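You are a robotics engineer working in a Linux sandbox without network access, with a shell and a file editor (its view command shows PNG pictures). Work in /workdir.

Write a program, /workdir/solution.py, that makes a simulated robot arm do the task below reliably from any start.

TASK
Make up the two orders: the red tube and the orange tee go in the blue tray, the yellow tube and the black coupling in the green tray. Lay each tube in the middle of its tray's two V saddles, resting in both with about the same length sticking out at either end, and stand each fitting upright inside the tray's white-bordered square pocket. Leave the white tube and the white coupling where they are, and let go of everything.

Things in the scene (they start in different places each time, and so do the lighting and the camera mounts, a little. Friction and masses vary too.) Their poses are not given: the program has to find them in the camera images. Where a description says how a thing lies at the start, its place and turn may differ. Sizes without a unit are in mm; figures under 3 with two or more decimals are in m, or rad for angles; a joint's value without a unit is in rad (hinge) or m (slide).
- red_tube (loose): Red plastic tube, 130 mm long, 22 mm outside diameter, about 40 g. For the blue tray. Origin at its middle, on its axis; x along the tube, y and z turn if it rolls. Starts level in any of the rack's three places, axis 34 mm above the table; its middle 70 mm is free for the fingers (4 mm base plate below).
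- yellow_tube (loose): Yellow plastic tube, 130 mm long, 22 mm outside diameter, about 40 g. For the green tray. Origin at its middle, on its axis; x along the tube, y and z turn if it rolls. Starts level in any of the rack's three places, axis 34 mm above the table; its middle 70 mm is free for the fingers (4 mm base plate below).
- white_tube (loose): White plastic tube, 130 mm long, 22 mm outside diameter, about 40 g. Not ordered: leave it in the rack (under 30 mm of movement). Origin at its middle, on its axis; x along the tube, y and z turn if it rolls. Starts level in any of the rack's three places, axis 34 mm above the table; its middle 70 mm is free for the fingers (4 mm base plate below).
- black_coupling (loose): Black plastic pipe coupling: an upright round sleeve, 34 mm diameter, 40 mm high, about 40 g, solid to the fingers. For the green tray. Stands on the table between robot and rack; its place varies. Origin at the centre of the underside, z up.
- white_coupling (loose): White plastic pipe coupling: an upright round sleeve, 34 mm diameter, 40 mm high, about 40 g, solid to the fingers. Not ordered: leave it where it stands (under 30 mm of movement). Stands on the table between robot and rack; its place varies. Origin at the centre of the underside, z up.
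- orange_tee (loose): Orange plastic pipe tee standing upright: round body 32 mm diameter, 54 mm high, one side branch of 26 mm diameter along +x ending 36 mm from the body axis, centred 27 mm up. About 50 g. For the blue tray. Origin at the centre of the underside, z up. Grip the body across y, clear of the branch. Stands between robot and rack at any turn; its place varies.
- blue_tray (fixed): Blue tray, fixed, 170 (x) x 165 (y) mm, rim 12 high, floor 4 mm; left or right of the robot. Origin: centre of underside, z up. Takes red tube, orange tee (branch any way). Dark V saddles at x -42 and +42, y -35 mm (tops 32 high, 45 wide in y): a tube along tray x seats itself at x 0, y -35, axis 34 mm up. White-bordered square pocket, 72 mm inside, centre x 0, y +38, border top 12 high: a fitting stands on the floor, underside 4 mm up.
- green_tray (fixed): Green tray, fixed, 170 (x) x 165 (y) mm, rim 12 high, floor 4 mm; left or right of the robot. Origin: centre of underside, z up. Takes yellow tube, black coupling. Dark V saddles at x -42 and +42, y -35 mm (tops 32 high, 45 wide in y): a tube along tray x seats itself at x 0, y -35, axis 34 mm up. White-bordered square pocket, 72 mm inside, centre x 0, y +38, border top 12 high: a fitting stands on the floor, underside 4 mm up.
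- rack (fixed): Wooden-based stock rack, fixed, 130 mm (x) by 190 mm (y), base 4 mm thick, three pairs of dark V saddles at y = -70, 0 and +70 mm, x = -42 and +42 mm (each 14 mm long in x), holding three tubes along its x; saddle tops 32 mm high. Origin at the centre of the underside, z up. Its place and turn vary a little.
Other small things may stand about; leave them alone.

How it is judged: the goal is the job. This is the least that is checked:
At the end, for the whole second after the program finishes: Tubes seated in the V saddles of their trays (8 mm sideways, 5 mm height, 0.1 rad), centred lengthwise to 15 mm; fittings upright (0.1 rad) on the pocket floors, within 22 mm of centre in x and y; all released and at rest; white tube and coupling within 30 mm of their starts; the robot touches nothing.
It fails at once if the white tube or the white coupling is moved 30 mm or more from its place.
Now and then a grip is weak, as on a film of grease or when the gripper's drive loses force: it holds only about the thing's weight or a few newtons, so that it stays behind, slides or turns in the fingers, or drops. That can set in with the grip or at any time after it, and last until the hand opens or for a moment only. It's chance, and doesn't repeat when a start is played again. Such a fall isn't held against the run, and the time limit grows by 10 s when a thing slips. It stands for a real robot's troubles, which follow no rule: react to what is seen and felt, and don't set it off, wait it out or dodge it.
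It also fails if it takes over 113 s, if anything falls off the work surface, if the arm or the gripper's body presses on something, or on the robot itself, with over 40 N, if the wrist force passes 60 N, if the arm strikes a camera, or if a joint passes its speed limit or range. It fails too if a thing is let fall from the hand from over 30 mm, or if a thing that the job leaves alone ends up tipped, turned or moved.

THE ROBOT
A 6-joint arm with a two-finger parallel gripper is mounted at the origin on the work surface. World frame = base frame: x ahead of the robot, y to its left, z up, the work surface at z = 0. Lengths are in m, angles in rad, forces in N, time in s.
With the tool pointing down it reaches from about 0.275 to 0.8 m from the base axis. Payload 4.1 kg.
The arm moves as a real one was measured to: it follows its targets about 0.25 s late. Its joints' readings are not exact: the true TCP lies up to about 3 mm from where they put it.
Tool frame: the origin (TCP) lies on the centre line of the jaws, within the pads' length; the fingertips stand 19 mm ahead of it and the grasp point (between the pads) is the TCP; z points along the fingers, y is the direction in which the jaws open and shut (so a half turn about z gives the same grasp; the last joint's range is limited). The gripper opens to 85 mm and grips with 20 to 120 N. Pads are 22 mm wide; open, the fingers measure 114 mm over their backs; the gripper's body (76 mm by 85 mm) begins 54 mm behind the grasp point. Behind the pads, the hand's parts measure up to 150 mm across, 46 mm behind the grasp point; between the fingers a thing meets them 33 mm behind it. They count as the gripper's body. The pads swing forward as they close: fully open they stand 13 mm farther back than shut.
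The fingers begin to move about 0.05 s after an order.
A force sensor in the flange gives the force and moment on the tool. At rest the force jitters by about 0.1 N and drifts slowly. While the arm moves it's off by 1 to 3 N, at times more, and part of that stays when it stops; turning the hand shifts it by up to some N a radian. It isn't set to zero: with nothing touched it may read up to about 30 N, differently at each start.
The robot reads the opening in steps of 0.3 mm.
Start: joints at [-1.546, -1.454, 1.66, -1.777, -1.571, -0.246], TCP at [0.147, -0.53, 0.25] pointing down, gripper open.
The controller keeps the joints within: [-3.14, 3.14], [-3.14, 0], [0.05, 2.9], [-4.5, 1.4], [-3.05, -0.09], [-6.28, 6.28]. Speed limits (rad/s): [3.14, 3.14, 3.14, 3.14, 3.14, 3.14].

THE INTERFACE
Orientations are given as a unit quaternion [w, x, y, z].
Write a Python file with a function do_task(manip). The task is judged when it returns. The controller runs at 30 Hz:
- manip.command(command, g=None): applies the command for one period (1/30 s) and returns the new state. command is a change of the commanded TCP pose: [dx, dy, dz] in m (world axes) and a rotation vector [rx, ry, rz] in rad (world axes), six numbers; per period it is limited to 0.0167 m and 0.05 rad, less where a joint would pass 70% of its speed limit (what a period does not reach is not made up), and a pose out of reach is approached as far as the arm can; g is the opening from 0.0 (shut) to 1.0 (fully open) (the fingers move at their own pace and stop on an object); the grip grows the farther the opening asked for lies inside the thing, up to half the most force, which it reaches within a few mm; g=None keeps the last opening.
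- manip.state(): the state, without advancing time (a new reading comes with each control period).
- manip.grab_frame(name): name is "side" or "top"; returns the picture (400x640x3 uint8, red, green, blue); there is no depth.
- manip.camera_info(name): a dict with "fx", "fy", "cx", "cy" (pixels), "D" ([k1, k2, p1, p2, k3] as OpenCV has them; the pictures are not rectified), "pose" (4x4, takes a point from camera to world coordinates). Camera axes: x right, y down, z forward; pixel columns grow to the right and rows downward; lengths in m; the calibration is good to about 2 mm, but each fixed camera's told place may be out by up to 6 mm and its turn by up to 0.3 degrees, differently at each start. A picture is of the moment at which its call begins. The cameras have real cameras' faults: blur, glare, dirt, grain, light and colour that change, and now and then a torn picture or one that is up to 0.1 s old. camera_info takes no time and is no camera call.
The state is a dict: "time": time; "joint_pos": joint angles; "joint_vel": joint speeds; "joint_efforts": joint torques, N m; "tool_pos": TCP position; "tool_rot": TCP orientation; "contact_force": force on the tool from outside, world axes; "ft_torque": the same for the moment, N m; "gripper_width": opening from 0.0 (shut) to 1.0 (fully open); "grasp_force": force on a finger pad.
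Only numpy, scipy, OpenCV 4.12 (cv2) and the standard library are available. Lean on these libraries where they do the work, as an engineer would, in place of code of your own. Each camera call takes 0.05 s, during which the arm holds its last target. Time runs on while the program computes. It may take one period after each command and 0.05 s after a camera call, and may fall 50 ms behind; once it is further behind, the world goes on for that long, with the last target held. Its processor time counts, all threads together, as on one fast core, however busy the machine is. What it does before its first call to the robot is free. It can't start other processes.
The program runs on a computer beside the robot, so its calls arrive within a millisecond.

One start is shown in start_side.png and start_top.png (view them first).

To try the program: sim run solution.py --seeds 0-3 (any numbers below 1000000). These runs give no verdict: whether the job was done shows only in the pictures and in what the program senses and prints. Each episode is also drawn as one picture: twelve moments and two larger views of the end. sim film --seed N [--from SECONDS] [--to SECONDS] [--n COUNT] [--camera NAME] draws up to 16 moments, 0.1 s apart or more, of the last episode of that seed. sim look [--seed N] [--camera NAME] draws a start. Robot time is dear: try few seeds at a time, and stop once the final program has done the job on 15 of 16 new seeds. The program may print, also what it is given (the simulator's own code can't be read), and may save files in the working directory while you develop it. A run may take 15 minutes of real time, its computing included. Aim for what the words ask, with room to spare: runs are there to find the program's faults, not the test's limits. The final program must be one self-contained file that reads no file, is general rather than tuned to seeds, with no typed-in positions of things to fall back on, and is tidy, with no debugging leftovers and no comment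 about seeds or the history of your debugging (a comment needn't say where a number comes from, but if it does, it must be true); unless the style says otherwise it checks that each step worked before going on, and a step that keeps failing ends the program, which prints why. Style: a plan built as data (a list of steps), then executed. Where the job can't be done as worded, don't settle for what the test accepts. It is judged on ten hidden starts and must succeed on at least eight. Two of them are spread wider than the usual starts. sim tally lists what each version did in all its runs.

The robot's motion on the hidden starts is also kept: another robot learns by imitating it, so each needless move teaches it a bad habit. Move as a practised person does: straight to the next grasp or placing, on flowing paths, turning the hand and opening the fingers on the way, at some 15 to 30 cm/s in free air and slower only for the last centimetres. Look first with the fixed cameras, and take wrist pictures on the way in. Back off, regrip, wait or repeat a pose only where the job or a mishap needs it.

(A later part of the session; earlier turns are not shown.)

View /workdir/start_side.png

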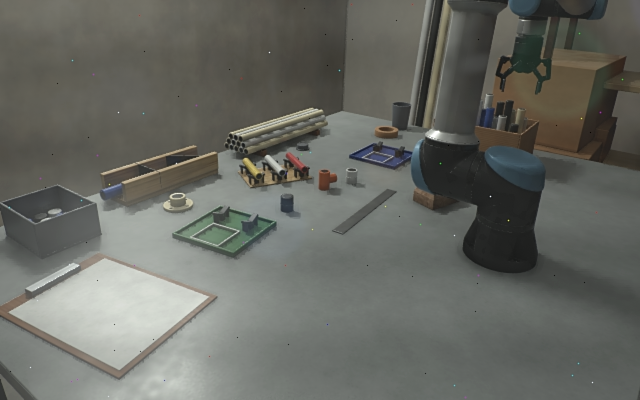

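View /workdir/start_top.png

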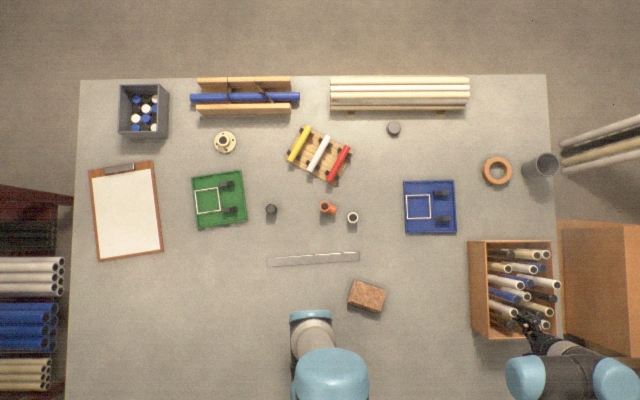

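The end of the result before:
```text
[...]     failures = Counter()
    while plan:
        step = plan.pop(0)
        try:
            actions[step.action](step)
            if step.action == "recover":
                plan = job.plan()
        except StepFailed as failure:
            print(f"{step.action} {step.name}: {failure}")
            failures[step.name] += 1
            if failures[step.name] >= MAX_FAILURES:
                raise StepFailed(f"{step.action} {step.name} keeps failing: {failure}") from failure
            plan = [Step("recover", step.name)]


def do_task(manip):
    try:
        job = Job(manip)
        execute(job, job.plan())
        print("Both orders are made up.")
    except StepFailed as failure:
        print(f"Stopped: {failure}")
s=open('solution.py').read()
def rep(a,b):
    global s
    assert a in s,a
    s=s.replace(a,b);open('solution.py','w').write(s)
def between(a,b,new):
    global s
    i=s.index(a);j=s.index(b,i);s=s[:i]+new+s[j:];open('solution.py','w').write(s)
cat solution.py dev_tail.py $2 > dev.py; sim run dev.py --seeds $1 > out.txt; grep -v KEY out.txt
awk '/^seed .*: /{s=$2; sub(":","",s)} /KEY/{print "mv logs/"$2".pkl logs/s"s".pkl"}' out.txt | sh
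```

```bash
cd /workdir && cp solution.py solution_before_tidy.bak && python3 - <<'EOF'
from ed import rep
rep('''    cells = []
    for _ in range(count):
        column, row = cv2.minMaxLoc(score)[3]
        cells.append((row, column))
        cv2.circle(score, (column, row), round(spacing / CELL), -9, -1)
    return cells
''','''    found = []
    for _ in range(count):
        column, row = cv2.minMaxLoc(score)[3]
        found.append((row, column))
        cv2.circle(score, (column, row), round(spacing / CELL), -9, -1)
    return found
''')
rep('''            thing = fit(views, likeliest(views, along_sight(replace(blob, shadow=shadow), side.camera), scene), scene, SLIDE)
''','''            poses = along_sight(replace(blob, shadow=shadow), side.camera)
            thing = fit(views, likeliest(views, poses, scene), scene, SLIDE)
''')
rep('''        joints = self.arm.state["joint_pos"]
        return make_plan(self.outstanding(), self.strayed, self.scene, self.clutter, self.arm.pos, joints[0] - joints[5])
''','''        joints = self.arm.state["joint_pos"]
        winding = joints[0] - joints[5]
        return make_plan(self.outstanding(), self.strayed, self.scene, self.clutter, self.arm.pos, winding)
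''')
rep('''            plan.append(plan_drag(thing, points, winding))
            thing = plan[-1].result
            gap, pick = choose(grasps(thing), points, plan[-1].winding)
''','''            return plan + [plan_drag(thing, points, winding), Step("recover", name)]
''')
rep('''        self.first_views = [None, None]
        self.first_views = self.look()
        self.scene = survey(*self.first_views)
        self.clutter = find_clutter(self.first_views[0], self.scene)
''','''        self.first_views = [None, None]
        self.scene, self.clutter = {}, None
''')
rep('''    def obstacles(self, *without):
''','''    def survey(self, step):
        """Find everything before the arm moves."""
        for camera in self.cameras.values():
            camera.correct(np.zeros(6))
        views = self.look()
        self.scene = survey(*views)
        self.first_views, self.clutter = views, find_clutter(views[0], self.scene)

    def obstacles(self, *without):
''')
rep('''    action: str                             # "pick", "place", "drag", "inspect" or "recover"
''','''    action: str                             # "survey", "pick", "place", "drag", "inspect" or "recover"
''')
rep('''    """Carry out the steps in turn. A failed step is followed by a recovery and a new plan."""
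    actions = {"pick": job.pick, "place": job.place, "drag": job.drag, "inspect": job.inspect, "recover": job.recover}
    failures = Counter()
    while plan:
        step = plan.pop(0)
        try:
            actions[step.action](step)
            if step.action == "recover":
                plan = job.plan()
''','''    """Carry out the steps in turn. A failed step is followed by a recovery and a new plan."""
    actions = {"survey": job.survey, "pick": job.pick, "place": job.place, "drag": job.drag,
               "inspect": job.inspect, "recover": job.recover}
    failures, handlings = Counter(), Counter()
    while plan:
        step = plan.pop(0)
        handlings[step.name] += step.action in ("pick", "drag")
        if handlings[step.name] > MAX_HANDLINGS:
            raise StepFailed(f"the {step.name} is still not in place after {MAX_HANDLINGS} grasps")
        try:
            actions[step.action](step)
            if step.action in ("survey", "recover"):
                plan = job.plan()
''')
rep('''            plan = [Step("recover", step.name)]
''','''            plan = [Step("recover", step.name) if job.scene else step]
''')
rep('''MAX_FAILURES = 4                            # per thing
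''','''MAX_FAILURES, MAX_HANDLINGS = 4, 7          # per thing
''')
rep('''        job = Job(manip)
        execute(job, job.plan())
''','''        execute(Job(manip), [Step("survey")])
''')
rep('''        """After a failed step, get the hand clear and see how things now lie."""''','''        """Get the hand clear and see how things lie after a mishap."""''')
EOF
awk 'length>120{print FILENAME": "FNR}' solution.py; python3 -m pyflakes solution.py 2>&1 | head; cat dev_tail.py; cat hook4.py; cat pc.py
python3 - <<'EOF'
import ast,re
s=open('/workdir/solution.py').read()
t=ast.parse(s)
names=set()
for n in ast.walk(t):
    if isinstance(n,(ast.FunctionDef,ast.ClassDef)): names.add(n.name)
    if isinstance(n,ast.Name) and isinstance(n.ctx,ast.Store): names.add(n.id)
    if isinstance(n,ast.Attribute) and isinstance(n.ctx,ast.Store): names.add(n.attr)
    if isinstance(n,ast.alias): names.add(n.asname or n.name)
print([n for n in names if len(re.findall(r'\b'+n+r'\b',s))<2])
EOF
```

```text

import pickle
np.set_printoptions(precision=1,suppress=True,linewidth=200)
class Proxy:
    def __init__(s,m): s.m=m;s.log=[];s.frames=[];s.tag='';s.hook=None
    def state(s): return s.m.state()
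    def camera_info(s,n): return s.m.camera_info(n)
    def grab_frame(s,n):
        f=s.m.grab_frame(n);s.frames.append((n,f,s.m.state()));return f
    def command(s,c,g=None):
        if s.hook: g=s.hook(s,g)
        st=s.m.command(c,g);s.log.append(dict(st,c=c,g=g,tag=s.tag));return st
SCENES=[]
def _wrap(n):
    f=getattr(Job,n)
    def w(self,*a):
        p=self.manip;p.job=self;p.tag=n+' '+(a[0].name if a else '');i=len(p.log)
        SCENES.append((p.tag,len(p.frames),dict(self.scene)))
        try: return f(self,*a)
        finally:
            L=p.log[i:]
            if len(L)>14:
                F=np.array([s['contact_force'] for s in L]);G=np.array([s['grasp_force'] for s in L]);k=np.linalg.norm(F[-14:]-F[-14],axis=1).argmax()-14
                print('%.1f'%L[-1]['time'],p.tag,'dF',F[k]-F[-14],'grip %.0f w %.1f'%(G[k],L[k]['gripper_width']*85),('dz %.1f gmin %.0f'%((L[k]['tool_pos'][2]-a[0].pos[2])*1e3,G[:max(1,len(G)-35)].min())) if n=='place' else 'bias %s'%(self.arm.bias*1e3))
    setattr(Job,n,w)
for _n in('pick','place','inspect','recover','drag'):_wrap(_n)
_confirm,_relocate,_do=confirm,relocate,do_task
def _off(t,scene):
    tr=[x for x in scene if x.name==ORDERS[t.name]][0]
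    return (tr.to_local(t.pos)-(SEAT if t.kind=='tube' else POCKET+HEIGHT[t.kind]/2*Z))*1e3
def confirm(views,thing,scene):
    r=_confirm(views,thing,scene)
    if r is None or SCENES[-1][0][0]=='i': print('   confirm',thing.name,[round(exposure(v,thing),1) for v in views],None if r is None else (r.pos-thing.pos)*1e3,'' if r is None else 'yaw %.2f'%wrap(r.yaw-thing.yaw))
    return r
def relocate(views,lost,scene,*a):
    r=_relocate(views,lost,scene,*a);print('   relocate',r.name,r.pos*1e3,'axis',r.axis*100,'off',_off(r,scene))
    return r
HOOK=None
def do_task(m):
    p=Proxy(m);p.hook=HOOK
    try:_do(p)
    finally:
        k='%.6f'%np.array(m.camera_info('top')['pose'])[0,3];print('KEY',k)
        pickle.dump((p.log,p.frames,{n:m.camera_info(n) for n in('top','side')},[(a,b,{n:(t.pos,t.rot.as_quat()) for n,t in c.items()}) for a,b,c in SCENES]),open('logs/%s.pkl'%k,'wb'))
_init=Job.__init__
def _i(self,m):
    _init(self,m)
    for n in FLIP:
        t=self.scene[n];self.scene[n]=replace(t,rot=t.rot*Rotation.from_rotvec(np.pi*X))
FLIP=['black_coupling']
Job.__init__=_i
_ts=top_sign
def top_sign(v,t):
    r=_ts(v,t);print('   top_sign',t.name,r,t.axis*r*100);return r
_pl=Job.place;DONE=[]
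def _p(self,step):
    if step.name=='red_tube' and not DONE:
        DONE.append(1);d=self.scene['blue_tray'].rot.apply([0,-.0825-.0135+.035,0])
        step=replace(step,pos=step.pos+d,result=replace(step.result,pos=step.result.pos+d))
    return _pl(self,step)
Job.place=_p
from tp import *
from multiprocessing import Pool
from scipy.spatial import cKDTree
R=V.Rotation
def f(s):
    j=V.Job(M(pickle.load(open(f'data/s{s}.pkl','rb'))));pos,rot=j.arm.pos,j.arm.rot;o=[];jaws=.085;vm=0
    for st in j.plan()[:-1]:
        pl=st.action=='place';pts=j.obstacles(st.name) if pl else j.obstacles();rv=(st.rot*rot.inv()).as_rotvec()
        out=V.hand_corners(max(jaws,st.opening))
        if pl: out=np.vstack([V.hand_corners(st.width),st.rot.apply(st.result.to_world(V.SAMPLES[st.result.kind][::5])-st.pos,inverse=True)])
        P=V.pace(V.arch(pos,rot,st.pos,rv,out,V.terrain(pts+(.014*V.Z if pl else 0)),.041 if pl else .02),np.linalg.norm(rv),[(.032,.05)] if pl else [(.02,.09)])
        vm=max(vm,np.linalg.norm(np.diff(P[:,:3],axis=0),axis=1).max())
        P=np.vstack([P[:1],P[:1],P]+[P[-1:]]*10);a=P[0].copy();b=a.copy();tree=cKDTree(j.obstacles(st.name));d=1;dw=1;wt=cKDTree(np.vstack([j.scene[n].to_world(V.SAMPLES[n[6:]]) for n in('white_tube','white_coupling')]))
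        for u in P:
            a+=(u-a)*.22;b+=(a-b)*.5;w=b[:3]+(R.from_rotvec(b[3]*rv)*rot).apply(out);dw=min(dw,wt.query(w)[0].min())
            if min(np.linalg.norm(b[:2]-pos[:2]),np.linalg.norm(b[:2]-st.pos[:2]))>.004:d=min(d,tree.query(w)[0].min())
        o.append((d,dw,vm));pos,rot,jaws=st.pos,st.rot,st.opening
        if pl:j.scene[st.name]=st.result
    return o
r=np.array(Pool(4).map(f,range(72)))*1e3;print('least gap per step',r[...,0].min(0).round(),'to white',r[...,1].min(0).round(),'max step',r[...,2].max())
['do_task']
```

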